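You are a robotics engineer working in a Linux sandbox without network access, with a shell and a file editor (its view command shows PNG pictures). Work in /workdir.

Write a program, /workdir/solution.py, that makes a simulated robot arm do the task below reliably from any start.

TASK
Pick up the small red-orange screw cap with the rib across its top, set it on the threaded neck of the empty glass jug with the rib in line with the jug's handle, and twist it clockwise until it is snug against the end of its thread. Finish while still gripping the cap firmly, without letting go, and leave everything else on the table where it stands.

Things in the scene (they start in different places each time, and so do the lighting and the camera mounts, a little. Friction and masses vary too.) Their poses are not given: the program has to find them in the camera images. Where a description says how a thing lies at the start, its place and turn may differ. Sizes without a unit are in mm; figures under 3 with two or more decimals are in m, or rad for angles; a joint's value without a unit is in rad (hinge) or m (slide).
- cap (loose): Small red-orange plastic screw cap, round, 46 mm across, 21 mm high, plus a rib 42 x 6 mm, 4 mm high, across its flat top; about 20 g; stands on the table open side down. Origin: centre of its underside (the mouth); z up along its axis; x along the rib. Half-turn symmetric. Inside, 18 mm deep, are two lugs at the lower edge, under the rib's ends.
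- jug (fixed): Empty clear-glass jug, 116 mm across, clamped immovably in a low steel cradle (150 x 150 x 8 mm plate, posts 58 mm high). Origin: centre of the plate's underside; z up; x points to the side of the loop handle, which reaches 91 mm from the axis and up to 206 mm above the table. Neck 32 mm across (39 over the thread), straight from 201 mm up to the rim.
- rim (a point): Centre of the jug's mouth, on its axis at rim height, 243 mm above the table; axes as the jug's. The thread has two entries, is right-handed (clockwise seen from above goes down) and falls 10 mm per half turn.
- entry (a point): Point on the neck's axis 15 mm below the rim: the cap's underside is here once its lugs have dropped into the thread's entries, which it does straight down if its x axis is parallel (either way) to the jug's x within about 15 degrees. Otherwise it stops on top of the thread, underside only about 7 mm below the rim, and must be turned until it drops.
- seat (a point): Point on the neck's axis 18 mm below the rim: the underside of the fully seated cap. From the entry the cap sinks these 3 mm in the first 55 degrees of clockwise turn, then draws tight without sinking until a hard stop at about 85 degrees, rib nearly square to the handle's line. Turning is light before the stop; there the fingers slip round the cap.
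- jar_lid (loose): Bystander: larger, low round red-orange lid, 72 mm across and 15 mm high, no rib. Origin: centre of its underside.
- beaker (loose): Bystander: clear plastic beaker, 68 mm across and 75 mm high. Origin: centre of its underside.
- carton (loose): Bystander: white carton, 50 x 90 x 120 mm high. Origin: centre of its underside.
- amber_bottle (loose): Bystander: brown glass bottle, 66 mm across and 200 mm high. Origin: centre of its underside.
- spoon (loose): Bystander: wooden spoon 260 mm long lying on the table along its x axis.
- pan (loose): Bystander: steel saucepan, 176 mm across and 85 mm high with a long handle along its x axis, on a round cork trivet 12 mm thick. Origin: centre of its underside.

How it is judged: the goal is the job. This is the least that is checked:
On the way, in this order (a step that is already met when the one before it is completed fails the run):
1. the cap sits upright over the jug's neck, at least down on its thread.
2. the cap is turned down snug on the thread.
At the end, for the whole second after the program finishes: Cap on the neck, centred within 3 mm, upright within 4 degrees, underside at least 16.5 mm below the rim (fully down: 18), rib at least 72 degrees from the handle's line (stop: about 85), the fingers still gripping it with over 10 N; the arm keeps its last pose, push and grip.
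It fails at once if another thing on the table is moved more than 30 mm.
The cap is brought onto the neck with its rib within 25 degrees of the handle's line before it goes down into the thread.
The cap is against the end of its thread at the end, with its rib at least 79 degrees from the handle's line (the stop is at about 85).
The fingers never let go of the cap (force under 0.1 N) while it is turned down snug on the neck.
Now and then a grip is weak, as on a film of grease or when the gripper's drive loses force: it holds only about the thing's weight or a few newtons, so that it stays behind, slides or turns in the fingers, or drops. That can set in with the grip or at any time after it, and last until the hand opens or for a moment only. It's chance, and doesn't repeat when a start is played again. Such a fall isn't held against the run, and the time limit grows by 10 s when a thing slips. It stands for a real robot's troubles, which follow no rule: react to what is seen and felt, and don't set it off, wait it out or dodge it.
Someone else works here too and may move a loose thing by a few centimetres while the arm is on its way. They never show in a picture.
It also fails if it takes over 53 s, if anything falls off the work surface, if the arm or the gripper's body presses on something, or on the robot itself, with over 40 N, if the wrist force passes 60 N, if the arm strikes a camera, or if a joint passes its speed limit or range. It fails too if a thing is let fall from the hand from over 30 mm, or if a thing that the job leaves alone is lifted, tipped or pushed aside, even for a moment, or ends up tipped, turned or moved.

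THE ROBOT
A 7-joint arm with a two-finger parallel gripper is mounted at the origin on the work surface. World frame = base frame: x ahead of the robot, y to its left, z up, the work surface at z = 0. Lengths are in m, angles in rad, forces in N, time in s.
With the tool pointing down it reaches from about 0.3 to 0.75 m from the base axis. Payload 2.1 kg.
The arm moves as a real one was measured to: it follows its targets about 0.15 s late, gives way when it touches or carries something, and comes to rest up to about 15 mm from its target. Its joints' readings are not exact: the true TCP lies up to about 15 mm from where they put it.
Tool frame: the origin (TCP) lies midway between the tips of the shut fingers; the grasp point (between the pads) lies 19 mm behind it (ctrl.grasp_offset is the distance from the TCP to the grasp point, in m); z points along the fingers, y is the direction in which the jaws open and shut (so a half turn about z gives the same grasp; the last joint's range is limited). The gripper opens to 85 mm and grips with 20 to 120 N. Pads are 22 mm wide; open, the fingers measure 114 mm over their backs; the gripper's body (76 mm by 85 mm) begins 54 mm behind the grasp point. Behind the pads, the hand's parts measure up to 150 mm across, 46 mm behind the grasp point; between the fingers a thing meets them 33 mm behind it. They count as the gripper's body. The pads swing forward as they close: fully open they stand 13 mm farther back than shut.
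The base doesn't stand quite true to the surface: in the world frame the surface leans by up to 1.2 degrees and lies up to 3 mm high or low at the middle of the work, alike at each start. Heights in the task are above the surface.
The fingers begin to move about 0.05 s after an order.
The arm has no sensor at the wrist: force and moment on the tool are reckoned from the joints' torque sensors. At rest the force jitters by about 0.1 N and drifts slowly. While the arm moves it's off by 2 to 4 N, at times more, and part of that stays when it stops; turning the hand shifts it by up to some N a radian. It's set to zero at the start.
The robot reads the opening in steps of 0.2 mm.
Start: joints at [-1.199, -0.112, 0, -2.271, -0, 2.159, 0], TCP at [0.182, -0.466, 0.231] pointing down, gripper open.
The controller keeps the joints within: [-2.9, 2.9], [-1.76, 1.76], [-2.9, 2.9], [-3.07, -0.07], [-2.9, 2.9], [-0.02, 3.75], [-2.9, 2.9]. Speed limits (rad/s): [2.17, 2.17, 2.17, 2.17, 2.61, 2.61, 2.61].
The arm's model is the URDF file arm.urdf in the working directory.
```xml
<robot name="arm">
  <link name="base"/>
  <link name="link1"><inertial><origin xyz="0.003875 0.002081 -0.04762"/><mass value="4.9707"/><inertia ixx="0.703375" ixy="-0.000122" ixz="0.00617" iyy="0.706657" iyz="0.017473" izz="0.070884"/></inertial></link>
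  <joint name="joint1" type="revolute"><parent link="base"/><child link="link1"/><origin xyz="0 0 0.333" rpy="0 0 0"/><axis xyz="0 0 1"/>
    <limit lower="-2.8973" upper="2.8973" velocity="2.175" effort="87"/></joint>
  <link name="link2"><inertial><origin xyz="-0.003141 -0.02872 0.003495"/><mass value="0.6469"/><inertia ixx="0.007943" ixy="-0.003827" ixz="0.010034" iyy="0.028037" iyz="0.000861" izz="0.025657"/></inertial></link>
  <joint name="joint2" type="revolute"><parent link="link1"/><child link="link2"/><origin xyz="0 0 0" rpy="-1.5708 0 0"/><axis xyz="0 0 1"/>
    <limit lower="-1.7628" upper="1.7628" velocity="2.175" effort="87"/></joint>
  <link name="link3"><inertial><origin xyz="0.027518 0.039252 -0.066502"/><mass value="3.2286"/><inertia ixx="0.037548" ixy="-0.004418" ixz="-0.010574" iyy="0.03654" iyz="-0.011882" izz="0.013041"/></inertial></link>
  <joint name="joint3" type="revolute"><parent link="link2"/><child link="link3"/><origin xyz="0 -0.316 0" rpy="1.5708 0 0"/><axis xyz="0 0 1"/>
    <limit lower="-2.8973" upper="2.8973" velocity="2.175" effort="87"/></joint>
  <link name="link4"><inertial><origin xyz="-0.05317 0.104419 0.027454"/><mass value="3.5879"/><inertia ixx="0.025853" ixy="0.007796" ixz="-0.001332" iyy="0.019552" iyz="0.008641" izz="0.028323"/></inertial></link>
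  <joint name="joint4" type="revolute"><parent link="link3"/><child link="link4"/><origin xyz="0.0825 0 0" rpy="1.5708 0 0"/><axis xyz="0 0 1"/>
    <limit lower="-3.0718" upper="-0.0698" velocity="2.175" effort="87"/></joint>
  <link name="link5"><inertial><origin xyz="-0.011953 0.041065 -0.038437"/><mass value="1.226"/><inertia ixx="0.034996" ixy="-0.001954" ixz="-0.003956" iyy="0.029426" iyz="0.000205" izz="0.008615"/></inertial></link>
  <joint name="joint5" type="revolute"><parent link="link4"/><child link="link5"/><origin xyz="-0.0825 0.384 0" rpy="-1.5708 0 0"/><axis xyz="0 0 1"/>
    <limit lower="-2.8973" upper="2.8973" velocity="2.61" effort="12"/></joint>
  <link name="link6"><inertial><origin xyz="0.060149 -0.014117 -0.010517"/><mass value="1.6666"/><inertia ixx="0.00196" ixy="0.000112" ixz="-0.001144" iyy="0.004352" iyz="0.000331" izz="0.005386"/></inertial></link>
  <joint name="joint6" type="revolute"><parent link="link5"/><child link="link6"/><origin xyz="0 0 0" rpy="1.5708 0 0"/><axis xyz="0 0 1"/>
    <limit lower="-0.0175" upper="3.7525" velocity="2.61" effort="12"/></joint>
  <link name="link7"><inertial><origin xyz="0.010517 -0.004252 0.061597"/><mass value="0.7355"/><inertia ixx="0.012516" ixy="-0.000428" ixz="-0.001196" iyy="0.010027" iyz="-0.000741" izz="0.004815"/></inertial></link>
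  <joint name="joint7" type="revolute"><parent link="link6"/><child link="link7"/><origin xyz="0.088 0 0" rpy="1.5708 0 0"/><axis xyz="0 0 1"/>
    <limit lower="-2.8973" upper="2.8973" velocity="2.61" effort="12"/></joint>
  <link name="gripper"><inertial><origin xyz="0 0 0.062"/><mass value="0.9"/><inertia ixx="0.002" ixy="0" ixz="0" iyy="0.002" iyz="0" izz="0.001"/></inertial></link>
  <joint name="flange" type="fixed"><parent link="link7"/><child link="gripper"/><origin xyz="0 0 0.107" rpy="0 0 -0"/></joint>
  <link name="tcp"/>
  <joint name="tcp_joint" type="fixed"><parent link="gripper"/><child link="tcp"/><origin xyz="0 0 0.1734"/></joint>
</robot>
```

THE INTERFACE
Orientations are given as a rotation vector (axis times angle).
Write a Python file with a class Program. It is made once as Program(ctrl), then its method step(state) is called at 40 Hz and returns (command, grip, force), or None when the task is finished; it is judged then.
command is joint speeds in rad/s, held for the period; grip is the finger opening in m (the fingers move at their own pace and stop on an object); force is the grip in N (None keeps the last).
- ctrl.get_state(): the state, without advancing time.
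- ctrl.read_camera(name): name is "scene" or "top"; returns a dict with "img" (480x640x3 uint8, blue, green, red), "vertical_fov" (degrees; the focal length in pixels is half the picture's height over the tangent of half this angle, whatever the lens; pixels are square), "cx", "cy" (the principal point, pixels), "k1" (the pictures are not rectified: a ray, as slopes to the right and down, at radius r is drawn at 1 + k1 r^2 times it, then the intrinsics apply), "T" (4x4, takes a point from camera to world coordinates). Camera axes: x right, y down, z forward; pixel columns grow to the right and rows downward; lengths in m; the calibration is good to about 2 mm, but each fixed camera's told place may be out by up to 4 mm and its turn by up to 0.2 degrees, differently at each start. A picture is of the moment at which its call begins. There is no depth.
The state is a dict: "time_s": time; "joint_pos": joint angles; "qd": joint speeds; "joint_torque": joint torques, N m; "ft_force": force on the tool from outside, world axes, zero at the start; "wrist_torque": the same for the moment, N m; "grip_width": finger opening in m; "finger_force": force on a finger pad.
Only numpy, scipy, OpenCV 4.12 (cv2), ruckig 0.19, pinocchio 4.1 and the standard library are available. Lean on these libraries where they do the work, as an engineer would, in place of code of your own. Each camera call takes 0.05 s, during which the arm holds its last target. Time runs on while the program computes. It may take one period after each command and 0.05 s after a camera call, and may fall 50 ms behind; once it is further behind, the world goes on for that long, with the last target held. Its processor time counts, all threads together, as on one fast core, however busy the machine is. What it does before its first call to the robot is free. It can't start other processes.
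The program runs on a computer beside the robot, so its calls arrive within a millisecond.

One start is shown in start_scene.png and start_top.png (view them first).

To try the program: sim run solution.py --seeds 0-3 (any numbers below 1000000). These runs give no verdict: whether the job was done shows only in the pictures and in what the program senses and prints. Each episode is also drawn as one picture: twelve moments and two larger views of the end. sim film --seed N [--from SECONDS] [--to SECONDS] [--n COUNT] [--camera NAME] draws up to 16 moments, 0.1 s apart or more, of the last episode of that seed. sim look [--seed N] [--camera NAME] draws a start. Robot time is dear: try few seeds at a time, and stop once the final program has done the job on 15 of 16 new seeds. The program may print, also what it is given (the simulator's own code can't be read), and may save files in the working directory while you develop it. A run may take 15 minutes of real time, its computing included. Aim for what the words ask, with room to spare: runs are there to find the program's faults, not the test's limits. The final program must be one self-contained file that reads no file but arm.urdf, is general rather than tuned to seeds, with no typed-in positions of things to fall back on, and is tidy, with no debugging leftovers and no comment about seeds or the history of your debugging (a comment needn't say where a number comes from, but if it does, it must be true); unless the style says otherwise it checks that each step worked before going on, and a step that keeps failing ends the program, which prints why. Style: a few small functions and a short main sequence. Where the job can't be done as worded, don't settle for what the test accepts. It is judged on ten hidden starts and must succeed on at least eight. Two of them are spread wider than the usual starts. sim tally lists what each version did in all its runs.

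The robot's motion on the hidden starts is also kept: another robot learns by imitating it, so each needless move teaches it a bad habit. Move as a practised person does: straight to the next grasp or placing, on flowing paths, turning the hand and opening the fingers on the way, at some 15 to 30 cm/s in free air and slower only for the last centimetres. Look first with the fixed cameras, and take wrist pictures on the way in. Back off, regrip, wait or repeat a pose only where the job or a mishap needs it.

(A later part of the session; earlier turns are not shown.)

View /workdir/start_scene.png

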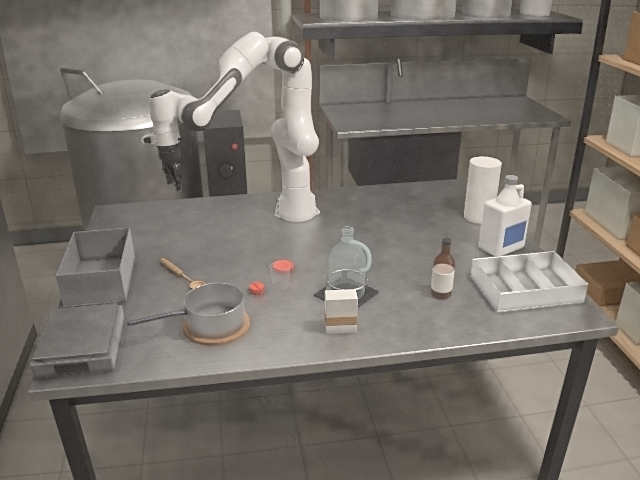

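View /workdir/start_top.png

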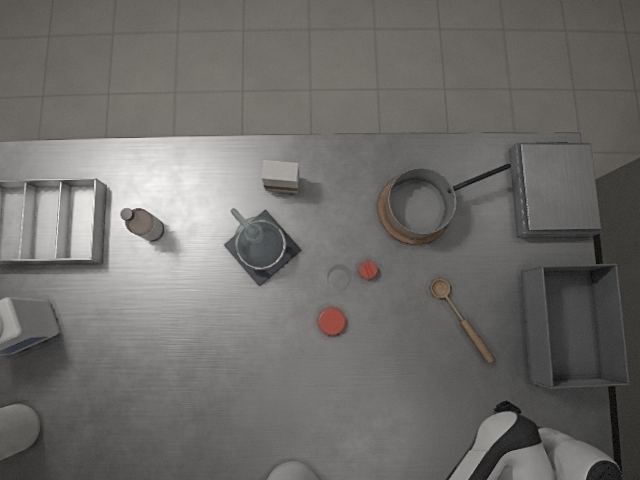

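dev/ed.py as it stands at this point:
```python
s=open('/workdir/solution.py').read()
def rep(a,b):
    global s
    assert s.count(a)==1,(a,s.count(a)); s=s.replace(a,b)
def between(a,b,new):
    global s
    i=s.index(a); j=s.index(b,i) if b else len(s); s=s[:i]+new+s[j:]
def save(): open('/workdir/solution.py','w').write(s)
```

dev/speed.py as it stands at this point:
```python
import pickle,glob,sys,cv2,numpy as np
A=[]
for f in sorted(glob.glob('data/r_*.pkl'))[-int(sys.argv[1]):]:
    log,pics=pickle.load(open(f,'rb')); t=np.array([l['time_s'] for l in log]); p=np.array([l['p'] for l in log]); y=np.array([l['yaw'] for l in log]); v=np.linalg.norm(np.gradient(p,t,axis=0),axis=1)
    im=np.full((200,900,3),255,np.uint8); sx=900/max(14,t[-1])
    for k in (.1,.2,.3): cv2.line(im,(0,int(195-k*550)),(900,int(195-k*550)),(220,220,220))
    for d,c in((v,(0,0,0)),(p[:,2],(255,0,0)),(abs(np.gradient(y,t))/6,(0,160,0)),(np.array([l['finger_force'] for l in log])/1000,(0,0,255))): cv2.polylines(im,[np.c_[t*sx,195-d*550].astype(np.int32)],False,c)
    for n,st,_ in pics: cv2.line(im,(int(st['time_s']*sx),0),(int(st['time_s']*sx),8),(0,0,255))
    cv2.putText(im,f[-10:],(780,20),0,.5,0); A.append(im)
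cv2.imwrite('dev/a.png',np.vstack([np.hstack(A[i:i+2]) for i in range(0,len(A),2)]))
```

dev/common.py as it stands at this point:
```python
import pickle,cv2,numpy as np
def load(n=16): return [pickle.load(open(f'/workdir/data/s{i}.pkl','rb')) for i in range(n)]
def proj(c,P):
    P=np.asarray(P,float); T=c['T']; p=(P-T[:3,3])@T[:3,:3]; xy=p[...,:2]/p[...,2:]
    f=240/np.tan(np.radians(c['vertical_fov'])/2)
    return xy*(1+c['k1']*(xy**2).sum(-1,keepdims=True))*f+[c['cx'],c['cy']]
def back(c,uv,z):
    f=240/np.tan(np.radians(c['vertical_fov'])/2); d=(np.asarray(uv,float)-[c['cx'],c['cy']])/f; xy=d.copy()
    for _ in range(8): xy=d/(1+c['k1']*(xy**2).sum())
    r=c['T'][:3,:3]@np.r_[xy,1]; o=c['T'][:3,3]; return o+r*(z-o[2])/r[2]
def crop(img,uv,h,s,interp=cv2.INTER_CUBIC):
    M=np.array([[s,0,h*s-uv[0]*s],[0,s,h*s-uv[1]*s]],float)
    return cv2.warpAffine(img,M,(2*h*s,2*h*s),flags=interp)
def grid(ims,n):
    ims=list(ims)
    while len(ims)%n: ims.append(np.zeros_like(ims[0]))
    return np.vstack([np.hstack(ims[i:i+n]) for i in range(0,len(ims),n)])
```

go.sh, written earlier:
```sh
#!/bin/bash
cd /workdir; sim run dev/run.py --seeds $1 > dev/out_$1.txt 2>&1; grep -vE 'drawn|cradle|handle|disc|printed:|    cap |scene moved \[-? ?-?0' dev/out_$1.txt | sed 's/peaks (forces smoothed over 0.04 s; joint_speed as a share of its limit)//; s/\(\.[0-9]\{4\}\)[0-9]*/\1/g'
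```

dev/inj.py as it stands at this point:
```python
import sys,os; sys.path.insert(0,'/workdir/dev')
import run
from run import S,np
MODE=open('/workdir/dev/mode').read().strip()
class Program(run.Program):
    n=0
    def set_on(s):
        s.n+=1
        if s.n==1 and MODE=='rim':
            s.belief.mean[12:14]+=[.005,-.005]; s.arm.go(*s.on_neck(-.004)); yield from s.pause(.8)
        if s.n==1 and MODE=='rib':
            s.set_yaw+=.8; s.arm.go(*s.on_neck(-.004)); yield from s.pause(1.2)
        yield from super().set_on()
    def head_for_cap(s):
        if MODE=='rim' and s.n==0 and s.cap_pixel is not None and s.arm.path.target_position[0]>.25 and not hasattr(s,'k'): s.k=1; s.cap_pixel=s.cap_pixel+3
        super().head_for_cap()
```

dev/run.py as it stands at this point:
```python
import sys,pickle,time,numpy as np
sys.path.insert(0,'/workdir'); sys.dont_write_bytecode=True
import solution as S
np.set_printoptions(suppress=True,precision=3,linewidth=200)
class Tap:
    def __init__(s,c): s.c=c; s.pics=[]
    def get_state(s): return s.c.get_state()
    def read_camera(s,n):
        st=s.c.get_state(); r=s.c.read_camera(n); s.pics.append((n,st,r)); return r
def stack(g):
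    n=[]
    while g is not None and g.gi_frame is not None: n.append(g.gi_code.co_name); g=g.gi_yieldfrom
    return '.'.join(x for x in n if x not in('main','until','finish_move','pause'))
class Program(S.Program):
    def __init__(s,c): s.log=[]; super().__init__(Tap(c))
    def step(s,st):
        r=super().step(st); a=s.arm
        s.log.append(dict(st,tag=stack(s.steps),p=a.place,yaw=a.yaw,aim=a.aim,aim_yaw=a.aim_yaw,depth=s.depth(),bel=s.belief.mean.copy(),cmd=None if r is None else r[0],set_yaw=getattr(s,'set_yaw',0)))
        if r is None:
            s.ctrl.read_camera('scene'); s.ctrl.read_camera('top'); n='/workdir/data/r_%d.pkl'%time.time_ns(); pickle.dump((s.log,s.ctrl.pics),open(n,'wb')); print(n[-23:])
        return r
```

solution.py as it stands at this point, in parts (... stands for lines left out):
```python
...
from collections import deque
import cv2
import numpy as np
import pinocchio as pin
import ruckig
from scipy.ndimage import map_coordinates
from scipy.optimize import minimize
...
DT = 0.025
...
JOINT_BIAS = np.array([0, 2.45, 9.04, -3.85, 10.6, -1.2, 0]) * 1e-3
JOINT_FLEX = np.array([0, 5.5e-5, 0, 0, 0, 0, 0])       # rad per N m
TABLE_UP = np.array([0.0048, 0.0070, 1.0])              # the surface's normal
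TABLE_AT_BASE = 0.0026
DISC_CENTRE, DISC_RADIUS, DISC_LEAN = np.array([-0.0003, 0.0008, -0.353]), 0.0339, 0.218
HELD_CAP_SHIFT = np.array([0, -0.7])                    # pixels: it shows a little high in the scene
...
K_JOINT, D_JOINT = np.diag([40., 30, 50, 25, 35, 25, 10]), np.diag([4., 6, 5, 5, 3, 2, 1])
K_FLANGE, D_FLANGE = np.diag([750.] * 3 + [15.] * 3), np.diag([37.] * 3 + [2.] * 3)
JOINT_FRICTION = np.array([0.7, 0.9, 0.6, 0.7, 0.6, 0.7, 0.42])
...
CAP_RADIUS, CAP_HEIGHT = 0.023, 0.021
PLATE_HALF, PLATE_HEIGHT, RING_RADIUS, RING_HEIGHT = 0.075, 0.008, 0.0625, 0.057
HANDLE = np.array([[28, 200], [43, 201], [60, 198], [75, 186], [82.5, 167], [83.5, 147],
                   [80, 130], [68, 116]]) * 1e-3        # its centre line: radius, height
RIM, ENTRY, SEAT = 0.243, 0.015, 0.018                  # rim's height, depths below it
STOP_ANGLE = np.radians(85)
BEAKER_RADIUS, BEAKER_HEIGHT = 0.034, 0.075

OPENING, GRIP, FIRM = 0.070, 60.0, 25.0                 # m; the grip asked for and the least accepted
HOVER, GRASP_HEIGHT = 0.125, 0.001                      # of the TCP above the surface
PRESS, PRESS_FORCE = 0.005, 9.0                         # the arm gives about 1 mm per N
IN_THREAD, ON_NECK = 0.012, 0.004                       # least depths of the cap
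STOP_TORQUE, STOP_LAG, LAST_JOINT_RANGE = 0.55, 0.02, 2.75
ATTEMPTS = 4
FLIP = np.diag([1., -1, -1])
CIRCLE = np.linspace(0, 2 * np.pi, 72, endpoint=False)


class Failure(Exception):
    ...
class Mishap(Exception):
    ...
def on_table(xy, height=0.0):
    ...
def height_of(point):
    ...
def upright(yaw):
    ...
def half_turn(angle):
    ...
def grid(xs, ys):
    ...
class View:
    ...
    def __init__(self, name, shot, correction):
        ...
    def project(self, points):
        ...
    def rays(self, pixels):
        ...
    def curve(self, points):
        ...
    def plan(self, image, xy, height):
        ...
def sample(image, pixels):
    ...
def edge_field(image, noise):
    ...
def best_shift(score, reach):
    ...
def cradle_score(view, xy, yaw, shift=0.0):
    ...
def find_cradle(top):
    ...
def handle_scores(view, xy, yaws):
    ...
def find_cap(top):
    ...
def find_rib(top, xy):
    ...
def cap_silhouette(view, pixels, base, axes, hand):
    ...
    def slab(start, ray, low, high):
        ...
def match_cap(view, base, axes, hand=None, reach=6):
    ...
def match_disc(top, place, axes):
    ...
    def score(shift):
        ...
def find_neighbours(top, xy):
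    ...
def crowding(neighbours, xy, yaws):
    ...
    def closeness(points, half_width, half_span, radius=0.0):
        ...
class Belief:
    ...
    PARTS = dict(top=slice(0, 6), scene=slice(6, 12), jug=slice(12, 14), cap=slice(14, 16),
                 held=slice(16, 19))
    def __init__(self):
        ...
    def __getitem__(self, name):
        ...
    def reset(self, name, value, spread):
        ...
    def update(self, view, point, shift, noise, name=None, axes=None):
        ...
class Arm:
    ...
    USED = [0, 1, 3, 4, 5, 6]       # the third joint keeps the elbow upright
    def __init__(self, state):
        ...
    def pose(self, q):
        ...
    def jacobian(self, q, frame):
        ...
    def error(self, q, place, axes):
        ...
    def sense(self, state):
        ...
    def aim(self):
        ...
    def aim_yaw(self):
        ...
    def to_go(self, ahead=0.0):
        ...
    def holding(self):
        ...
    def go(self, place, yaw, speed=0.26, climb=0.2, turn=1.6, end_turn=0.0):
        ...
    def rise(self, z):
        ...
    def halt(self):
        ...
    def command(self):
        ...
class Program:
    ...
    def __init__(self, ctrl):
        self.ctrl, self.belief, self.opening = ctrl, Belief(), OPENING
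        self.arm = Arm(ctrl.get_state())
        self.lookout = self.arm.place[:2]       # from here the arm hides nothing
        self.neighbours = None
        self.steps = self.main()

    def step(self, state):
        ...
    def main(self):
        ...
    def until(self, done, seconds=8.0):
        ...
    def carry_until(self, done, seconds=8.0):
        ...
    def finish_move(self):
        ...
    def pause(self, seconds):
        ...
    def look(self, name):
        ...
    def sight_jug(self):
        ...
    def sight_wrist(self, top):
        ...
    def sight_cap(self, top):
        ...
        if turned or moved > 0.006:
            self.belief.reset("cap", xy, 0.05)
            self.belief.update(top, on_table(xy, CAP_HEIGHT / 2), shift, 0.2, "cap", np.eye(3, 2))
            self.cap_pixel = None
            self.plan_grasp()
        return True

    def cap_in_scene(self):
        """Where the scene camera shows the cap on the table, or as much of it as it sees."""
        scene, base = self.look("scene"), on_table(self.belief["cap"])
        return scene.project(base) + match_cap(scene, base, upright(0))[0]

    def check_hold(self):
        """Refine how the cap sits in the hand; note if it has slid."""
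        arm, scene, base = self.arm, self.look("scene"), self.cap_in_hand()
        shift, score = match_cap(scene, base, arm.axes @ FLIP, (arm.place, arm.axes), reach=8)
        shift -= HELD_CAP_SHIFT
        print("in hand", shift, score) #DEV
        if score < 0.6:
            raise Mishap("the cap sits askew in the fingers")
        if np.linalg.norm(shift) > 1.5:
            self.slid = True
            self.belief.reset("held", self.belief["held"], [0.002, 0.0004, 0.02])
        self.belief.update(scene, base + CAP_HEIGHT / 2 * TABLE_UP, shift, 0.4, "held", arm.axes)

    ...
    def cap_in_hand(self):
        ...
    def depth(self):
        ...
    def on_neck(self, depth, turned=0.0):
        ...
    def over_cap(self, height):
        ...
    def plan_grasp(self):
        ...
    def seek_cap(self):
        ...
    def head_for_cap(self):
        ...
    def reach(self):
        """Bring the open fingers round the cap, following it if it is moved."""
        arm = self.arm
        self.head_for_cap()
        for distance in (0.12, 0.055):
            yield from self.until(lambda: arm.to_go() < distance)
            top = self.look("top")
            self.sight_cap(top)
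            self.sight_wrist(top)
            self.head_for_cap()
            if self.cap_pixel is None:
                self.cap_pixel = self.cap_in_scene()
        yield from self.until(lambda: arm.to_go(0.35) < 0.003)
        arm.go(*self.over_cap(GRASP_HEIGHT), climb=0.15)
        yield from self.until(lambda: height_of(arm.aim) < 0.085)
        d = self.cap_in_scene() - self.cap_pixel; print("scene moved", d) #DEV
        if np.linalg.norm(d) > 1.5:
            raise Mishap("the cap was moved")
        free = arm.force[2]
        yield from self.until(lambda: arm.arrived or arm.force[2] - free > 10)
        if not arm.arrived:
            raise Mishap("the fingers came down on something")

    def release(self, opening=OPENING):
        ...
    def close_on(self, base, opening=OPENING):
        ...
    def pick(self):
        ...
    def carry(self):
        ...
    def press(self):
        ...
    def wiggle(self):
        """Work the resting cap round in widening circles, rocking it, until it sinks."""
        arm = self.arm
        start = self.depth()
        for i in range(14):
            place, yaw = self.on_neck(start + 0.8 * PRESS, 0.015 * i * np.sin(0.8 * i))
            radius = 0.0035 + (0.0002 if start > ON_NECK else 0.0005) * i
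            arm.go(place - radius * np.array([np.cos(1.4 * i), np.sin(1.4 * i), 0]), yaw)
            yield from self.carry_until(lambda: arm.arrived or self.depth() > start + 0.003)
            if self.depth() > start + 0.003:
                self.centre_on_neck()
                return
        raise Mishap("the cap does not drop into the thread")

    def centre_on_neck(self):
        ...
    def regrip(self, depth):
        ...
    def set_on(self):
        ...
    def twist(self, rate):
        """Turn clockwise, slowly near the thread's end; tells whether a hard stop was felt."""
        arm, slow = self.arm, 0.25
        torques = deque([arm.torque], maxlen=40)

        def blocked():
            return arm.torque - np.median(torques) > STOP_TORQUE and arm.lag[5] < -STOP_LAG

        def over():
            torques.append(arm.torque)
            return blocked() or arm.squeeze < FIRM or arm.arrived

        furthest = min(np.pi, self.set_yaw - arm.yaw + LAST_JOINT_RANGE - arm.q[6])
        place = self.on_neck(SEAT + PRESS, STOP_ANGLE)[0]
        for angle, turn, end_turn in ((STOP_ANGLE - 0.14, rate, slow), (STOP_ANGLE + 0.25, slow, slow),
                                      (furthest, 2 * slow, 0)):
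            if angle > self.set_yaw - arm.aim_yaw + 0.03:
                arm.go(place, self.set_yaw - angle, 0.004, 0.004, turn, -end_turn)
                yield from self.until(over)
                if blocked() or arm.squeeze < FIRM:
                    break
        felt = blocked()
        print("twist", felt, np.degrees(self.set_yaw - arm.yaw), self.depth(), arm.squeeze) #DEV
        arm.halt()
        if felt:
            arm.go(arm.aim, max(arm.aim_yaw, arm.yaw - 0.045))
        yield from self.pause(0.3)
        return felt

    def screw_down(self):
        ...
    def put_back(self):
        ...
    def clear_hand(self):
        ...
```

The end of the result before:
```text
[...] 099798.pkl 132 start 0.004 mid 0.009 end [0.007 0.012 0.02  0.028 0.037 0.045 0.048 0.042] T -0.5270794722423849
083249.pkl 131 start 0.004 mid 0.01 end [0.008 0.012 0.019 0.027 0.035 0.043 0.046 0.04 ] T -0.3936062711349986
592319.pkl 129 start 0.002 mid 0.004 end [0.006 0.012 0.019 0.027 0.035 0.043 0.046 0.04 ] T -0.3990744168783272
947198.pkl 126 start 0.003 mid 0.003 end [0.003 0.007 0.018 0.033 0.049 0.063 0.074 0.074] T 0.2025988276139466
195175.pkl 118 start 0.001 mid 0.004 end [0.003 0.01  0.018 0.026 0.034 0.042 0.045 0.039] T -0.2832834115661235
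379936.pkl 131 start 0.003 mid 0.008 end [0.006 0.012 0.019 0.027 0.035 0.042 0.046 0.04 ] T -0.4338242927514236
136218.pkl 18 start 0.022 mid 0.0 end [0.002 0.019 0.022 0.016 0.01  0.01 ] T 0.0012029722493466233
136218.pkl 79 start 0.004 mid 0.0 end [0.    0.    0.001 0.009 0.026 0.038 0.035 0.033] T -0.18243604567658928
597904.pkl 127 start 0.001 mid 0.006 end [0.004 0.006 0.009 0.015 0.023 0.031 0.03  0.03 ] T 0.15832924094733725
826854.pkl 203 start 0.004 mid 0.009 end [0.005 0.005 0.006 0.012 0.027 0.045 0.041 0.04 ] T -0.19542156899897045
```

```bash
cd /workdir; mv data/r_* data/r1; cat > dev/e2.py <<'E'
from ed import *
rep("= 0.55, 0.02, 2.75","= 0.5, 0.03, 2.75")
rep('''arm.yaw - 0.045))
        yield from self.pause(0.3)
        return felt
''','''arm.yaw - 1.7 * STOP_LAG))
        yield from self.pause(0.3)
        print("held lag", arm.lag[5]) #DEV
        return felt and arm.lag[5] < -0.7 * STOP_LAG
''')
rep("tells whether a hard stop was felt","tells whether it stays at a hard stop")
between("        start = self.depth()\n","            yield from self.carry_until(lambda: arm.arrived or self.depth() > start",'''        start = self.depth()
        if start > ON_NECK:
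            self.centre_on_neck()
        for i in range(14):
            place, yaw = self.on_neck(start + 0.7 * PRESS, 0.015 * i * np.sin(0.8 * i))
            radius = 0.005 + 0.0003 * i
            arm.go(place - radius * np.array([np.cos(1.4 * i), np.sin(1.4 * i), 0]), yaw)
''')
between("    def cap_in_scene","    def check_hold",'''    def cap_in_scene(self):
        """Where the scene camera shows the cap on the table, and how well it sees it."""
        scene, base = self.look("scene"), on_table(self.belief["cap"])
        shift, score = match_cap(scene, base, upright(0))
        return scene.project(base) + shift, score

    def cap_moved(self):
        """Whether the cap, now hidden from above, has moved since it was last seen."""
        pixel, score = self.cap_mark
        d = self.cap_in_scene()[0] - pixel; print("scene moved", d, score) #DEV
        return score > 0.6 and np.linalg.norm(d) > 1.5

''')
rep('''        d = self.cap_in_scene() - self.cap_pixel; print("scene moved", d) #DEV
        if np.linalg.norm(d) > 1.5:
''','''        if self.cap_moved():
''')
import ed; ed.s=ed.s.replace("cap_pixel","cap_mark")
rep('''        self.neighbours = None
''','''        self.handle = self.rib = self.pick_yaw = self.set_yaw = None
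        self.neighbours = self.cap_mark = None
        self.slid, self.regrips = False, 0
''')
save()
E
python3 dev/e2.py; sed -i "s/set_yaw=getattr(s,'set_yaw',0)/set_yaw=s.set_yaw or 0/" dev/run.py
cat > dev/ver.py <<'E'
import sys; sys.path.insert(0,'/workdir/dev')
import run
from run import S,np
class Program(run.Program):
    def main(s):
        yield from super().main(); a=s.arm
        yield from s.pause(1.0); print('after 1 s: squeeze %.0f lag %.3f'%(a.squeeze,a.lag[5])); base=s.cap_in_hand()
        a.go(a.aim+[0,0,.004],a.yaw); yield from s.pause(.5); yield from s.release(); a.yielding=False; a.rise(.33); yield from s.finish_move(); a.go(np.array([.3,-.2,.33]),a.aim_yaw); yield from s.until(lambda:np.linalg.norm(a.place[:2]-base[:2])>.25)
        top=s.look('top'); top.origin=top.origin-S.TABLE_UP*(S.RIM-S.SEAT); rib,c=S.find_rib(top,s.belief['jug']); print('SEEN rib to handle %.0f clear %.1f'%(np.degrees((s.handle-rib)%np.pi),c))
E
sed -i 's/dev\/run.py/${2:-dev\/run.py}/' dev/go.sh; dev/go.sh 27-36 dev/ver.py; python3 dev/speed.py 8
```

View /workdir/dev/a.png

```text
seed 27: ran (16.49 s, 0.12 s of it while the program computed)
  : {'wrist_N': 10.94, 'joint_speed': 0.53}; upsets: ['cap was moved 32 mm at 1.7 s']
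    yaws 0.8064 2.5810 1.0150 0.0006
    yaws 0.7573 2.5318 0.7024 2.8254e-05
    in hand [-0.384 -0.035] 0.9836
    in hand [-0.206 -0.176] 0.9882
    depth 0.0145 4.4685 [ 2.374  0.089 -0.032]
    twist True 89.9002 0.0176 61.9876
    held lag -0.0396
    The cap is snug; the hand turned 91 degrees.
    after 1 s: squeeze 62 lag -0.040
    1799216688862151925.pkl
seed 28: ran (17.92 s, 0.25 s of it while the program computed)
  : {'wrist_N': 5.81, 'joint_speed': 0.54}
    yaws -0.5952 -0.0460 1.8931 1.7113
    no cap
    in hand [-0.29  0.39] 0.9826
    in hand [0.086 0.032] 0.9807
    depth 0.0149 7.9940 [ 0.523  0.375 -0.021]
    twist True 91.3526 0.0181 61.8413
    held lag -0.0394
    The cap is snug; the hand turned 92 degrees.
    after 1 s: squeeze 62 lag -0.039
    1799216687111824218.pkl
seed 29: ran (17.32 s, 0.12 s of it while the program computed)
  : {'wrist_N': 6.29, 'joint_speed': 0.54}
    yaws -1.3711 1.1873 2.7416 0.9438
    in hand [ 0.328 -0.199] 0.9251
    in hand [0.157 0.086] 0.9286
    depth 0.0148 5.7388 [ 0.594 -0.074 -0.018]
    twist True 88.4575 0.0177 61.4275
    held lag -0.0400
    The cap is snug; the hand turned 89 degrees.
    after 1 s: squeeze 61 lag -0.040
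    1799216690240906983.pkl
seed 30: ran (16.59 s, 0.32 s of it while the program computed)
  : {'wrist_N': 6.85, 'joint_speed': 0.38}
    yaws -0.2454 0.3557 0.1878 0.0002
    in hand [0.33  0.034] 0.9784
    in hand [0.142 0.28 ] 0.9810
    depth 0.0148 6.0987 [ 0.644 -0.482 -0.016]
    twist True 88.0937 0.0178 62.7952
    held lag -0.0395
    The cap is snug; the hand turned 89 degrees.
    after 1 s: squeeze 63 lag -0.039
    1799216688393379315.pkl
seed 31: ran (17.48 s, 0.16 s of it while the program computed)
  : {'wrist_N': 5.92, 'joint_speed': 0.52}; upsets: ['cap was moved 18 mm at 2.0 s']
    yaws -0.6401 2.2809 1.4442 0.2778
    yaws -0.6157 2.3053 1.1373 0.1097
    no cap
    in hand [-0.293 -0.095] 0.9823
    in hand [ 0.152 -0.05 ] 0.9802
    depth 0.0146 3.8590 [ 1.115 -0.025 -0.023]
    twist True 91.2990 0.0177 60.5850
    held lag -0.0394
    The cap is snug; the hand turned 92 degrees.
    after 1 s: squeeze 61 lag -0.039
    1799216719707642088.pkl
seed 32: ran (17.59 s, 0.17 s of it while the program computed)
  : {'wrist_N': 8.77, 'joint_speed': 0.38}
    yaws -1.4812 0.3699 0.7370 0.0058
    in hand [ 0.646 -0.031] 0.9729
    in hand [0.765 0.15 ] 0.9839
    depth 0.0147 20.8209 [ 0.265 -0.365 -0.016]
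    twist True 92.3643 0.0177 61.4128
    held lag -0.0394
    The cap is snug; the hand turned 93 degrees.
    after 1 s: squeeze 61 lag -0.039
    1799216724295618941.pkl
seed 33: ran (16.81 s, 0.21 s of it while the program computed)
  : {'wrist_N': 7.72, 'joint_speed': 0.49}; upsets: ['cap was moved 18 mm at 2.0 s']
    yaws 0.5496 2.6309 1.0477 0.1162
    yaws 0.5601 2.6413 0.7107 0.0213
    in hand [-0.183  0.304] 0.9941
    in hand [-0.071  0.22 ] 0.9923
    depth 0.0151 6.4627 [ 0.531 -0.353 -0.021]
    twist True 90.9761 0.0180 60.6634
    held lag -0.0392
    The cap is snug; the hand turned 92 degrees.
    after 1 s: squeeze 61 lag -0.039
    1799216727089923055.pkl
seed 34: ran (18.29 s, 0.19 s of it while the program computed)
  : {'wrist_N': 12.52, 'joint_speed': 0.38}
    yaws -0.1704 2.8317 0.7354 0.0070
    in hand [-0.723  0.891] 0.9806
    in hand [-0.261  0.063] 0.9846
    depth 0.0079 10.0481 [ 1.477 -0.104 -0.029]
    in hand [-0.166 -0.02 ] 0.9859
    depth 0.0152 5.3656 [-0.341  0.371 -0.013]
    twist True 89.5938 0.0181 62.1541
    held lag -0.0393
    The cap is snug; the hand turned 90 degrees.
    after 1 s: squeeze 62 lag -0.039
    1799216725795461748.pkl
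seed 35: ran (16.67 s, 0.12 s of it while the program computed)
  : {'wrist_N': 9.8, 'joint_speed': 0.38}; upsets: ['cap was moved 22 mm at 1.5 s']
    yaws 0.8955 2.7991 0.9329 0.0062
    yaws 0.8498 2.7534 0.5999 0.0372
    in hand [0.087 0.442] 0.9767
    in hand [0.323 0.195] 0.9781
    depth 0.0149 5.9227 [ 1.977  0.97  -0.035]
    twist True 92.4303 0.0180 62.7205
    held lag -0.0393
    The cap is snug; the hand turned 93 degrees.
    after 1 s: squeeze 63 lag -0.039
    1799216752384621492.pkl
seed 36: ran (16.67 s, 0.1 s of it while the program computed)
  : {'wrist_N': 5.86, 'joint_speed': 0.38}
    yaws -0.1144 0.0841 0.1180 0.0569
    in hand [0.359 0.477] 0.9826
    in hand [ 0.09  -0.145] 0.9840
    depth 0.0150 3.3472 [ 0.612  0.672 -0.021]
    twist True 90.6027 0.0180 62.8810
    held lag -0.0394
    The cap is snug; the hand turned 91 degrees.
    after 1 s: squeeze 63 lag -0.039
    1799216755980945499.pkl
10 run
```

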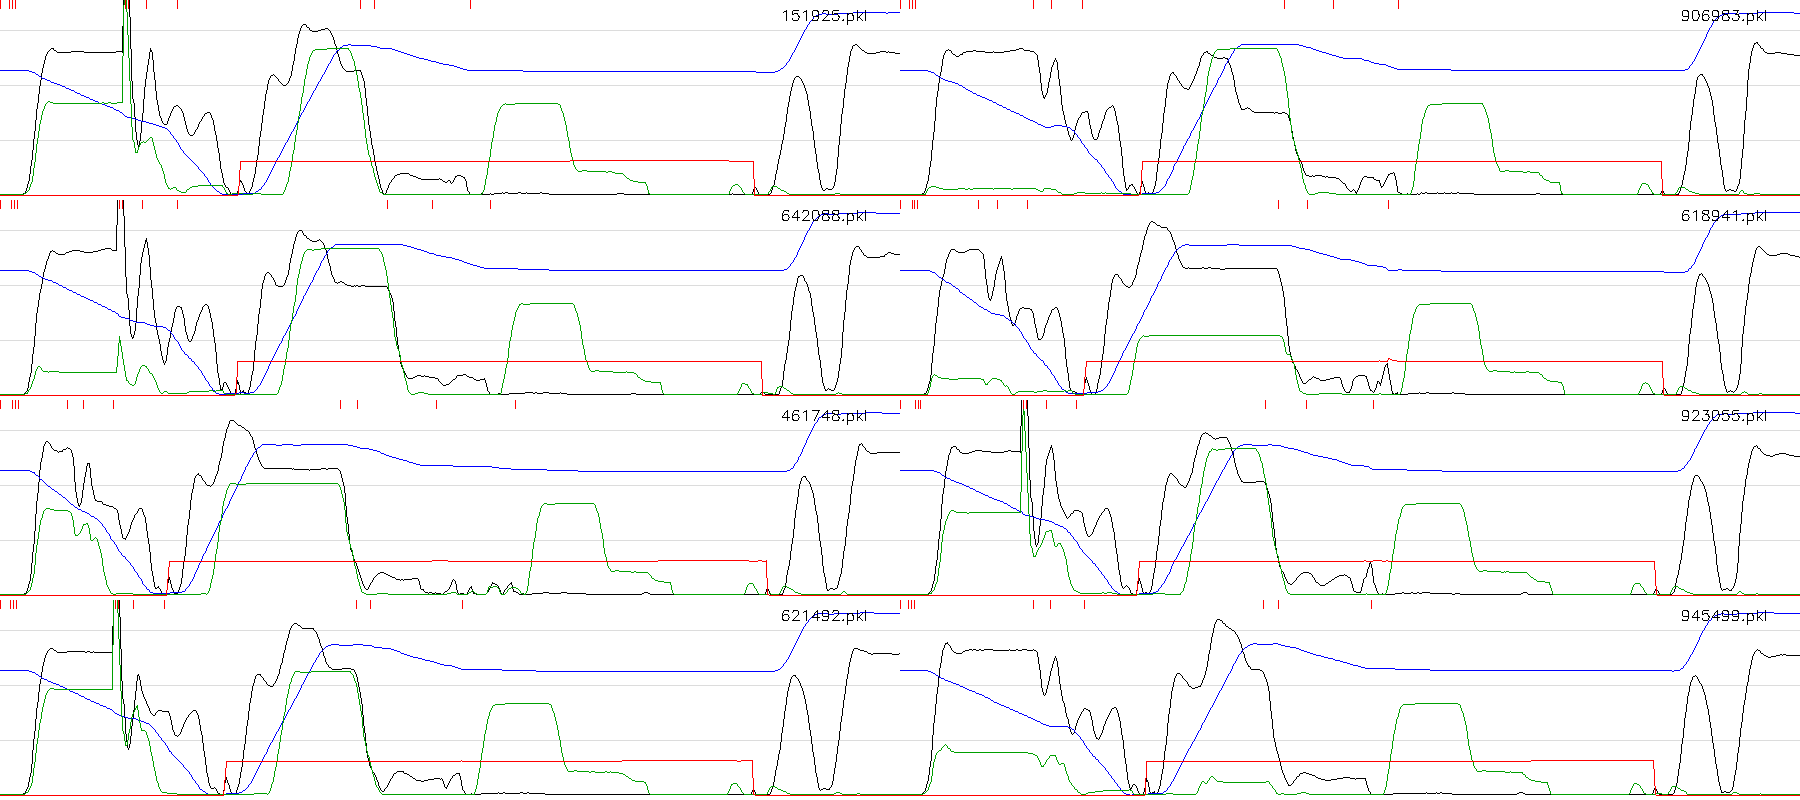

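```bash
cd /workdir; grep SEEN dev/out_27-36.txt; python3 dev/bias.py | tail -12; cat > dev/p3.py <<'E'
from common import *
import glob
A=[];B=[]
for f in sorted(glob.glob('data/r_*.pkl')):
    log,pics=pickle.load(open(f,'rb')); P=[l for l in log if 'twist' in l['tag']][-1]['p']
    A.append(crop(pics[-1][2]['img'],proj(pics[-1][2],P),48,2)); B.append(crop(pics[-2][2]['img'],proj(pics[-2][2],P),24,4))
cv2.imwrite('dev/a.png',grid(A+B,10))
E
python3 dev/p3.py
```

View /workdir/dev/a.png

```bash
cd /workdir; sed -n '/^class Program/,$p' solution.py
```

```text
    SEEN rib to handle 86 clear 10.7
    SEEN rib to handle 85 clear 12.7
    SEEN rib to handle 87 clear 13.8
    SEEN rib to handle 84 clear 8.5
    SEEN rib to handle 83 clear 14.8
    SEEN rib to handle 84 clear 5.5
    SEEN rib to handle 85 clear 8.9
    SEEN rib to handle 84 clear 13.4
    SEEN rib to handle 87 clear 18.3
    SEEN rib to handle 85 clear 12.6
824218.pkl [ 0.1  -0.54  0.14 -0.77 -0.79 -1.09 -0.79 -0.75 -0.56 -0.38] [0.62 0.34]
379315.pkl [ 0.27 -0.5   0.32 -0.79 -1.17  2.45 -1.02  2.36  0.27  0.66] [0.43 0.26]
151925.pkl [-0.01 -0.65 -0.09 -0.84 -1.89 -0.93 -1.64 -0.74 -2.38 -0.13] [0.63 0.19]
906983.pkl [ 0.27 -0.68  0.42 -1.01 -1.49  2.92 -1.4   2.72 -0.17  0.31] [0.58 0.09]
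642088.pkl [ 0.25 -0.65  0.33 -0.67 -0.63 -0.87 -0.7  -1.05 -0.46 -0.2 ] [0.52 0.13]
618941.pkl [ 0.57 -0.64  0.41 -0.97 -0.23  3.24 -0.4   3.13 -0.39  1.  ] [0.54 0.28]
461748.pkl [-0.07 -0.35 -0.01 -0.53  1.46 -2.58  1.31 -2.67  0.11 -2.19] [0.38 0.29]
923055.pkl [-0.14 -0.32 -0.14 -0.08  0.64  0.47  0.62  0.59 -1.86  0.21] [0.57 0.22]
621492.pkl [ 0.75 -0.22  0.85 -0.15 -1.34 -0.83 -1.34 -1.   -1.65 -0.51] [0.44 0.24]
945499.pkl [ 0.42 -0.66  0.53 -0.95 -1.09 -0.56 -0.92 -0.27 -0.21 -0.28] [0.43 0.13]
[ 0.24 -0.52  0.28 -0.68 -0.65  0.22 -0.63  0.23 -0.73 -0.15]
[0.27 0.16 0.29 0.31 0.97 1.88 0.88 1.82 0.86 0.82]
```

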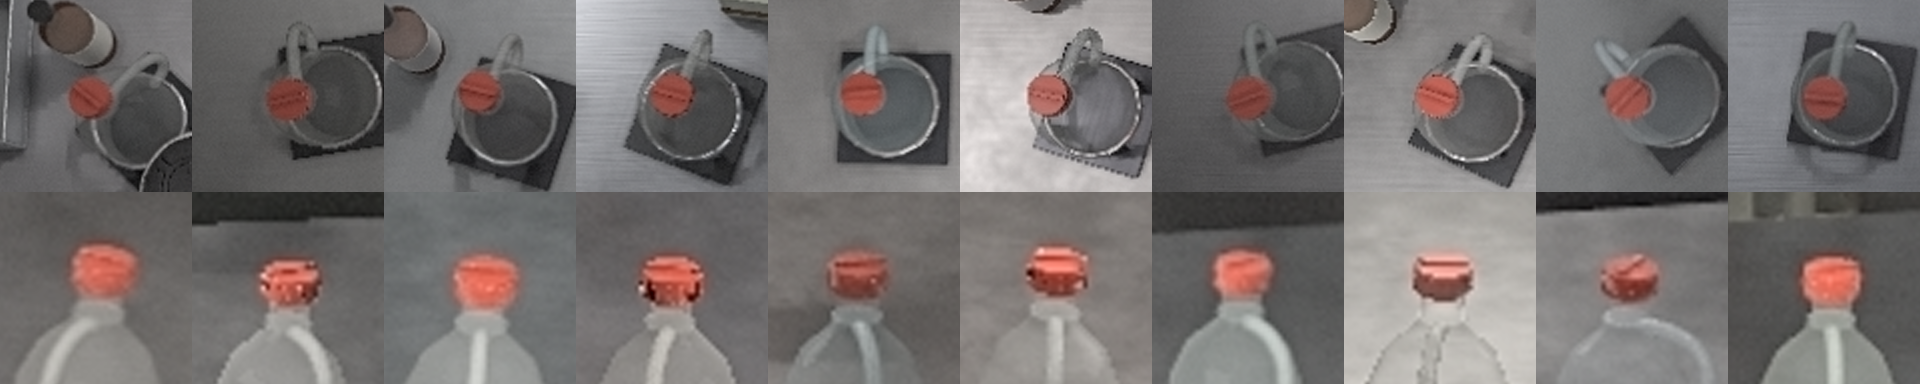

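```text
class Program:
    """The steps are generators: each `yield` lets one control period pass."""

    def __init__(self, ctrl):
        self.ctrl, self.belief, self.opening = ctrl, Belief(), OPENING
        self.arm = Arm(ctrl.get_state())
        self.lookout = self.arm.place[:2]       # from here the arm hides nothing
        self.handle = self.rib = self.pick_yaw = self.set_yaw = None
        self.neighbours = self.cap_mark = None
        self.slid, self.regrips = False, 0
        self.steps = self.main()

    def step(self, state):
        self.arm.sense(state)
        try:
            next(self.steps)
        except StopIteration:
            return None
        except Failure as failure:
            print("Stopped:", failure)
            return None
        return self.arm.command(), self.opening, GRIP

    def main(self):
        self.sight_jug()
        for _ in range(ATTEMPTS):
            try:
                yield from self.seek_cap()
                yield from self.reach()
                yield from self.pick()
                yield from self.carry()
                yield from self.set_on()
                yield from self.screw_down()
                return
            except Mishap as mishap:
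                print("Mishap:", mishap)
                yield from self.clear_hand()
        raise Failure("the cap could not be set on the neck")

    # -- waiting

    def until(self, done, seconds=8.0):
        """Let time pass until `done()`; tells whether that came about."""
        for _ in range(round(seconds / DT)):
            yield
            if done():
                return True
        return False

    def carry_until(self, done, seconds=8.0):
        """The same, with the cap in hand."""
        yield from self.until(lambda: done() or not self.arm.holding(), seconds)
        if not self.arm.holding():
            raise Mishap("the cap slipped out of the fingers")

    def finish_move(self):
        yield from self.until(lambda: self.arm.arrived)

    def pause(self, seconds):
        yield from self.until(lambda: False, seconds)

    # -- looking

    def look(self, name):
        self.arm.sense(self.ctrl.get_state())
        return View(name, self.ctrl.read_camera(name), self.belief[name])

    def sight_jug(self):
        top = self.look("top")
        xy, yaw = find_cradle(top)
        self.belief.reset("jug", xy, 0.05)
        self.belief.update(top, on_table(xy, 0.03), np.zeros(2), 0.2, "jug", np.eye(3, 2))
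        scene = self.look("scene")
        shift, score = best_shift(lambda s: cradle_score(scene, xy, yaw, s), 7)
        print("cradle", shift, score) #DEV
        if score > 0.4:
            self.belief.update(scene, on_table(xy, 0.03), shift, 0.3, "jug", np.eye(3, 2))
            scene.centre = scene.centre + shift
        yaws = yaw + np.pi / 2 * np.arange(4)
        scores = handle_scores(top, xy, yaws) + handle_scores(scene, xy, yaws)
        print("handle", scores) #DEV
        if scores.max() < 0.3:
            raise Failure("the jug's handle is not to be seen")
        self.handle = yaws[scores.argmax()]

    def sight_wrist(self, top):
        shift, score, centre = match_disc(top, *self.arm.pose(np.r_[self.arm.q[:6], 0]))
        print("disc", shift, score) #DEV
        if score > 0.7:
            self.belief.update(top, centre, shift, 0.35)

    def sight_cap(self, top):
        """Note where the cap lies and plan the grasp; False unless it is upright and in full view."""
        xy = find_cap(top)
        if xy is None:
            print("no cap") #DEV
            return False
        shift, score = match_cap(top, on_table(xy), upright(0), reach=3)
        rib, clearness = find_rib(top, xy)
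        print("cap", xy, shift, score, np.degrees(rib), clearness) #DEV
        if score < 0.93 or clearness < 1.4:
            return False
        moved = np.linalg.norm(xy - self.belief["cap"])
        turned = self.rib is None or (clearness > 3 and abs(half_turn(rib - self.rib)) > 0.15)
        if turned:
            self.rib = rib
        if moved > 0.06:
            self.neighbours = find_neighbours(top, xy)
        if turned or moved > 0.006:
            self.belief.reset("cap", xy, 0.05)
            self.belief.update(top, on_table(xy, CAP_HEIGHT / 2), shift, 0.2, "cap", np.eye(3, 2))
            self.cap_mark = None
            self.plan_grasp()
        return True

    def cap_in_scene(self):
        """Where the scene camera shows the cap on the table, and how well it sees it."""
        scene, base = self.look("scene"), on_table(self.belief["cap"])
        shift, score = match_cap(scene, base, upright(0))
        return scene.project(base) + shift, score

    def cap_moved(self):
        """Whether the cap, now hidden from above, has moved since it was last seen."""
        pixel, score = self.cap_mark
        d = self.cap_in_scene()[0] - pixel; print("scene moved", d, score) #DEV
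        return score > 0.6 and np.linalg.norm(d) > 1.5

    def check_hold(self):
        """Refine how the cap sits in the hand; note if it has slid."""
        arm, scene, base = self.arm, self.look("scene"), self.cap_in_hand()
        shift, score = match_cap(scene, base, arm.axes @ FLIP, (arm.place, arm.axes), reach=8)
        shift -= HELD_CAP_SHIFT
        print("in hand", shift, score) #DEV
        if score < 0.6:
            raise Mishap("the cap sits askew in the fingers")
        if np.linalg.norm(shift) > 1.5:
            self.slid = True
            self.belief.reset("held", self.belief["held"], [0.002, 0.0004, 0.02])
        self.belief.update(scene, base + CAP_HEIGHT / 2 * TABLE_UP, shift, 0.4, "held", arm.axes)

    # -- places

    def cap_in_hand(self):
        return self.arm.place + self.arm.axes @ self.belief["held"]

    def depth(self):
        """Of the held cap's underside below the rim."""
        return RIM - height_of(self.cap_in_hand())

    def on_neck(self, depth, turned=0.0):
        """The hand's place and yaw with the cap on the neck's axis, `turned` clockwise."""
        yaw = self.set_yaw - turned
        base = on_table(self.belief["jug"], RIM - depth)
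        return base - upright(yaw) @ FLIP @ self.belief["held"], yaw

    def over_cap(self, height):
        return on_table(self.belief["cap"], height), self.pick_yaw

    def plan_grasp(self):
        """Choose the hand's turns at cap and jug: clear of things, little turning, cap in view."""
        cap, jug = self.belief["cap"], self.belief["jug"]
        if np.linalg.norm(cap - jug) < 0.12 or not 0.28 < np.linalg.norm(cap) < 0.77:
            raise Failure("the cap lies where the hand cannot get at it")
        joint_at_cap = np.radians(np.arange(-130, 131, 5))
        picks = np.arctan2(cap[1], cap[0]) - joint_at_cap
        sets = picks + half_turn(self.handle - self.rib) + np.pi * np.c_[[-1, 0, 1]]
        joint_at_jug = np.arctan2(jug[1], jug[0]) - sets
        cost = (crowding(self.neighbours, cap, picks) + 0.8 * np.sin(sets) ** 2
                + 0.5 * abs(joint_at_cap - self.arm.q[6]) + 0.25 * abs(joint_at_jug - joint_at_cap)
                + 1e6 * ((joint_at_jug > 0.6) | (joint_at_jug < -2.3)))
        row, column = np.unravel_index(cost.argmin(), cost.shape)
        self.pick_yaw, self.set_yaw = picks[column], sets[row, column]
        print("yaws", self.pick_yaw, self.set_yaw, cost.min(), crowding(self.neighbours, cap, picks)[column]) #DEV

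    # -- the steps

    def seek_cap(self):
        """Look for the cap; while it is hidden, draw the arm aside."""
        arm, self.rib = self.arm, None
        for _ in range(12):
            if self.sight_cap(self.look("top")):
                self.cap_mark = self.cap_in_scene()
                return
            arm.go(np.r_[self.lookout, arm.path.target_position[2]], arm.aim_yaw)
            yield from self.pause(0.45)
        raise Failure("the cap is not to be seen standing on the table")

    def head_for_cap(self):
        """Sink to hovering height on the way, or stay above the jug if the way leads past it."""
        arm = self.arm
        goal, yaw = self.over_cap(HOVER)
        way = np.linspace(arm.aim[:2], goal[:2], 20)
        if np.linalg.norm(way - self.belief["jug"], axis=1).min() < 0.14:
            goal = self.over_cap(RIM + 0.04)[0]
        seconds = np.linalg.norm(way[-1] - way[0]) / 0.26 + 0.1
        arm.go(goal, yaw, climb=np.clip(abs(goal[2] - arm.aim[2]) / seconds, 0.05, 0.15))

    def reach(self):
        """Bring the open fingers round the cap, following it if it is moved."""
        arm = self.arm
        self.head_for_cap()
        for distance in (0.12, 0.055):
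            yield from self.until(lambda: arm.to_go() < distance)
            top = self.look("top")
            self.sight_cap(top)
            self.sight_wrist(top)
            self.head_for_cap()
            if self.cap_mark is None:
                self.cap_mark = self.cap_in_scene()
        yield from self.until(lambda: arm.to_go(0.35) < 0.003)
        arm.go(*self.over_cap(GRASP_HEIGHT), climb=0.15)
        yield from self.until(lambda: height_of(arm.aim) < 0.085)
        if self.cap_moved():
            raise Mishap("the cap was moved")
        free = arm.force[2]
        yield from self.until(lambda: arm.arrived or arm.force[2] - free > 10)
        if not arm.arrived:
            raise Mishap("the fingers came down on something")

    def release(self, opening=OPENING):
        self.opening = opening
        yield from self.until(lambda: self.arm.width > opening - 0.004, 1.0)

    def close_on(self, base, opening=OPENING):
        """Grip the cap whose underside is at `base`; open and close again if the grip is weak."""
        arm = self.arm
        for attempt in range(ATTEMPTS):
            self.opening = 0.0
            yield from self.until(lambda: arm.squeeze > 0.8 * GRIP, 0.7)
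            if not arm.holding():
                raise Mishap("the fingers missed the cap")
            if arm.squeeze > FIRM:
                held = (base - arm.place) @ arm.axes * [1, 0, 1]
                self.belief.reset("held", held, [0.0012, 0.0004, 0.0008])
                self.slid = False
                return
            print("Mishap: weak grip")
            yield from self.release(min(opening + 0.006 * attempt, OPENING))
        raise Failure("the gripper does not hold")

    def pick(self):
        self.regrips = 0
        yield from self.close_on(on_table(self.belief["cap"]))

    def carry(self):
        """Lift the cap and swing it over the neck, turning its rib into the handle's line."""
        arm = self.arm
        above, yaw = self.on_neck(-0.03)
        arm.rise(above[2])
        run_up = np.linalg.norm((above - arm.aim)[:2]) - 0.08
        yield from self.carry_until(lambda: height_of(arm.aim) > max(0.07, RIM - 0.8 * run_up))
        arm.go(above, yaw, speed=0.23)
        yield from self.carry_until(lambda: arm.to_go() < 0.03)
        self.sight_wrist(self.look("top"))
        arm.go(*self.on_neck(-0.004), climb=0.03)
        yield from self.carry_until(lambda: arm.to_go() < 0.002)
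        self.check_hold()
        arm.go(*self.on_neck(-0.004), climb=0.03)
        yield from self.carry_until(
            lambda: self.depth() > -0.012
            and np.linalg.norm((self.on_neck(0)[0] - arm.place)[:2]) < 0.0015, 1.5)

    def press(self):
        """Lower the cap along the neck until it rests on something."""
        arm = self.arm
        free = arm.force[2]
        arm.go(*self.on_neck(ENTRY + PRESS), climb=0.03)
        yield from self.carry_until(lambda: self.depth() > -0.001)
        arm.yielding = True
        yield from self.carry_until(lambda: arm.arrived or arm.force[2] - free > (
            PRESS_FORCE if self.depth() < ENTRY - 0.0015 else PRESS_FORCE / 3))
        arm.halt()
        self.check_hold()
        print("depth", self.depth(), arm.force[2] - free, 1e3 * (arm.place - self.on_neck(self.depth())[0])) #DEV

    def wiggle(self):
        """Work the resting cap round in widening circles, rocking it, until it sinks."""
        arm = self.arm
        start = self.depth()
        if start > ON_NECK:
            self.centre_on_neck()
        for i in range(14):
            place, yaw = self.on_neck(start + 0.7 * PRESS, 0.015 * i * np.sin(0.8 * i))
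            radius = 0.005 + 0.0003 * i
            arm.go(place - radius * np.array([np.cos(1.4 * i), np.sin(1.4 * i), 0]), yaw)
            yield from self.carry_until(lambda: arm.arrived or self.depth() > start + 0.003)
            if self.depth() > start + 0.003:
                self.centre_on_neck()
                return
        raise Mishap("the cap does not drop into the thread")

    def centre_on_neck(self):
        """The neck is inside the cap, which tells better than the cameras where it is."""
        self.belief.reset("jug", self.cap_in_hand()[:2] - (RIM - self.depth()) * TABLE_UP[:2], 0.001)

    def regrip(self, depth):
        """Take a fresh grip on the neck, briefly: a free cap runs down the thread by itself."""
        arm, was_weak = self.arm, self.arm.squeeze < FIRM
        self.belief.reset("held", [0, 0, GRASP_HEIGHT], 0.001)
        arm.go(*self.on_neck(depth), climb=0.03, turn=1.2)
        yield from self.finish_move()
        yield from self.pause(0.1)
        opening = min(0.054 + 0.005 * self.regrips, OPENING)
        self.regrips += 1
        if not (was_weak and arm.squeeze > FIRM):
            yield from self.release(opening)
        yield from self.close_on(on_table(self.belief["jug"], RIM - depth), opening)
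        self.belief.reset("held", self.belief["held"], [0.0012, 0.0004, 0.005])

    def set_on(self):
        """Get the cap down into the thread's entries, firmly held."""
        for _ in range(ATTEMPTS + 2):
            yield from self.press()
            if self.slid or self.arm.squeeze < FIRM:
                if self.depth() < ON_NECK:
                    raise Mishap("the cap slid in the fingers")
                print("Mishap: the grip gave way on the neck")
                yield from self.regrip(min(self.depth(), ENTRY))
            elif self.depth() > IN_THREAD:
                self.centre_on_neck()
                return
            else:
                yield from self.wiggle()
        raise Mishap("the cap does not stay in the thread")

    def twist(self, rate):
        """Turn clockwise, slowly near the thread's end; tells whether it stays at a hard stop."""
        arm, slow = self.arm, 0.25
        torques = deque([arm.torque], maxlen=40)

        def blocked():
            return arm.torque - np.median(torques) > STOP_TORQUE and arm.lag[5] < -STOP_LAG

        def over():
            torques.append(arm.torque)
            return blocked() or arm.squeeze < FIRM or arm.arrived

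        furthest = min(np.pi, self.set_yaw - arm.yaw + LAST_JOINT_RANGE - arm.q[6])
        place = self.on_neck(SEAT + PRESS, STOP_ANGLE)[0]
        for angle, turn, end_turn in ((STOP_ANGLE - 0.14, rate, slow), (STOP_ANGLE + 0.25, slow, slow),
                                      (furthest, 2 * slow, 0)):
            if angle > self.set_yaw - arm.aim_yaw + 0.03:
                arm.go(place, self.set_yaw - angle, 0.004, 0.004, turn, -end_turn)
                yield from self.until(over)
                if blocked() or arm.squeeze < FIRM:
                    break
        felt = blocked()
        print("twist", felt, np.degrees(self.set_yaw - arm.yaw), self.depth(), arm.squeeze) #DEV
        arm.halt()
        if felt:
            arm.go(arm.aim, max(arm.aim_yaw, arm.yaw - 1.7 * STOP_LAG))
        yield from self.pause(0.3)
        print("held lag", arm.lag[5]) #DEV
        return felt and arm.lag[5] < -0.7 * STOP_LAG

    def screw_down(self):
        """Twist until the cap is snug; if the fingers slip, turn back and grip afresh."""
        arm = self.arm
        slipped = self.regrips > 0      # then the cap may be further round than the hand
        for _ in range(ATTEMPTS):
            felt = yield from self.twist(0.45 if slipped else 1.0)
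            turned = self.set_yaw - arm.yaw
            if felt and arm.squeeze > FIRM and (slipped or turned > STOP_ANGLE / 2):
                print(f"The cap is snug; the hand turned {np.degrees(turned):.0f} degrees.")
                return
            print("Mishap: no firm stop at the thread's end")
            slipped = slipped or not felt
            if felt or arm.squeeze < FIRM or turned > STOP_ANGLE + 0.3:
                yield from self.regrip(ENTRY)
                yield from self.set_on()
        raise Failure("the cap does not come snug")

    def put_back(self):
        """Stand the held cap where it came from."""
        arm = self.arm
        arm.rise(self.on_neck(-0.04)[0][2])
        yield from self.until(lambda: self.depth() < -0.015, 2.0)
        arm.yielding = False
        table, yaw = self.over_cap(-0.002)
        table -= upright(yaw) @ FLIP @ self.belief["held"]
        arm.go(np.r_[table[:2], arm.path.target_position[2]], yaw)
        yield from self.until(lambda: arm.to_go(0.5) < 0.003)
        arm.go(table + 0.02 * TABLE_UP, yaw)
        yield from self.finish_move()
        arm.go(table, yaw, climb=0.04)
        free = arm.force[2]
        yield from self.until(lambda: arm.arrived or arm.force[2] - free > PRESS_FORCE)
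        arm.halt()
        yield from self.release()

    def clear_hand(self):
        """After a mishap, empty the hand and lift it clear of the things."""
        arm = self.arm
        if self.opening == 0 and arm.holding():
            yield from self.put_back()
        self.opening, arm.yielding = OPENING, False
        near_jug = np.linalg.norm(arm.aim[:2] - self.belief["jug"]) < 0.2
        clear = max(RIM + 0.04 if near_jug else HOVER, arm.aim[2])
        arm.rise(clear)
        yield from self.until(lambda: arm.place[2] > clear - 0.02)
```

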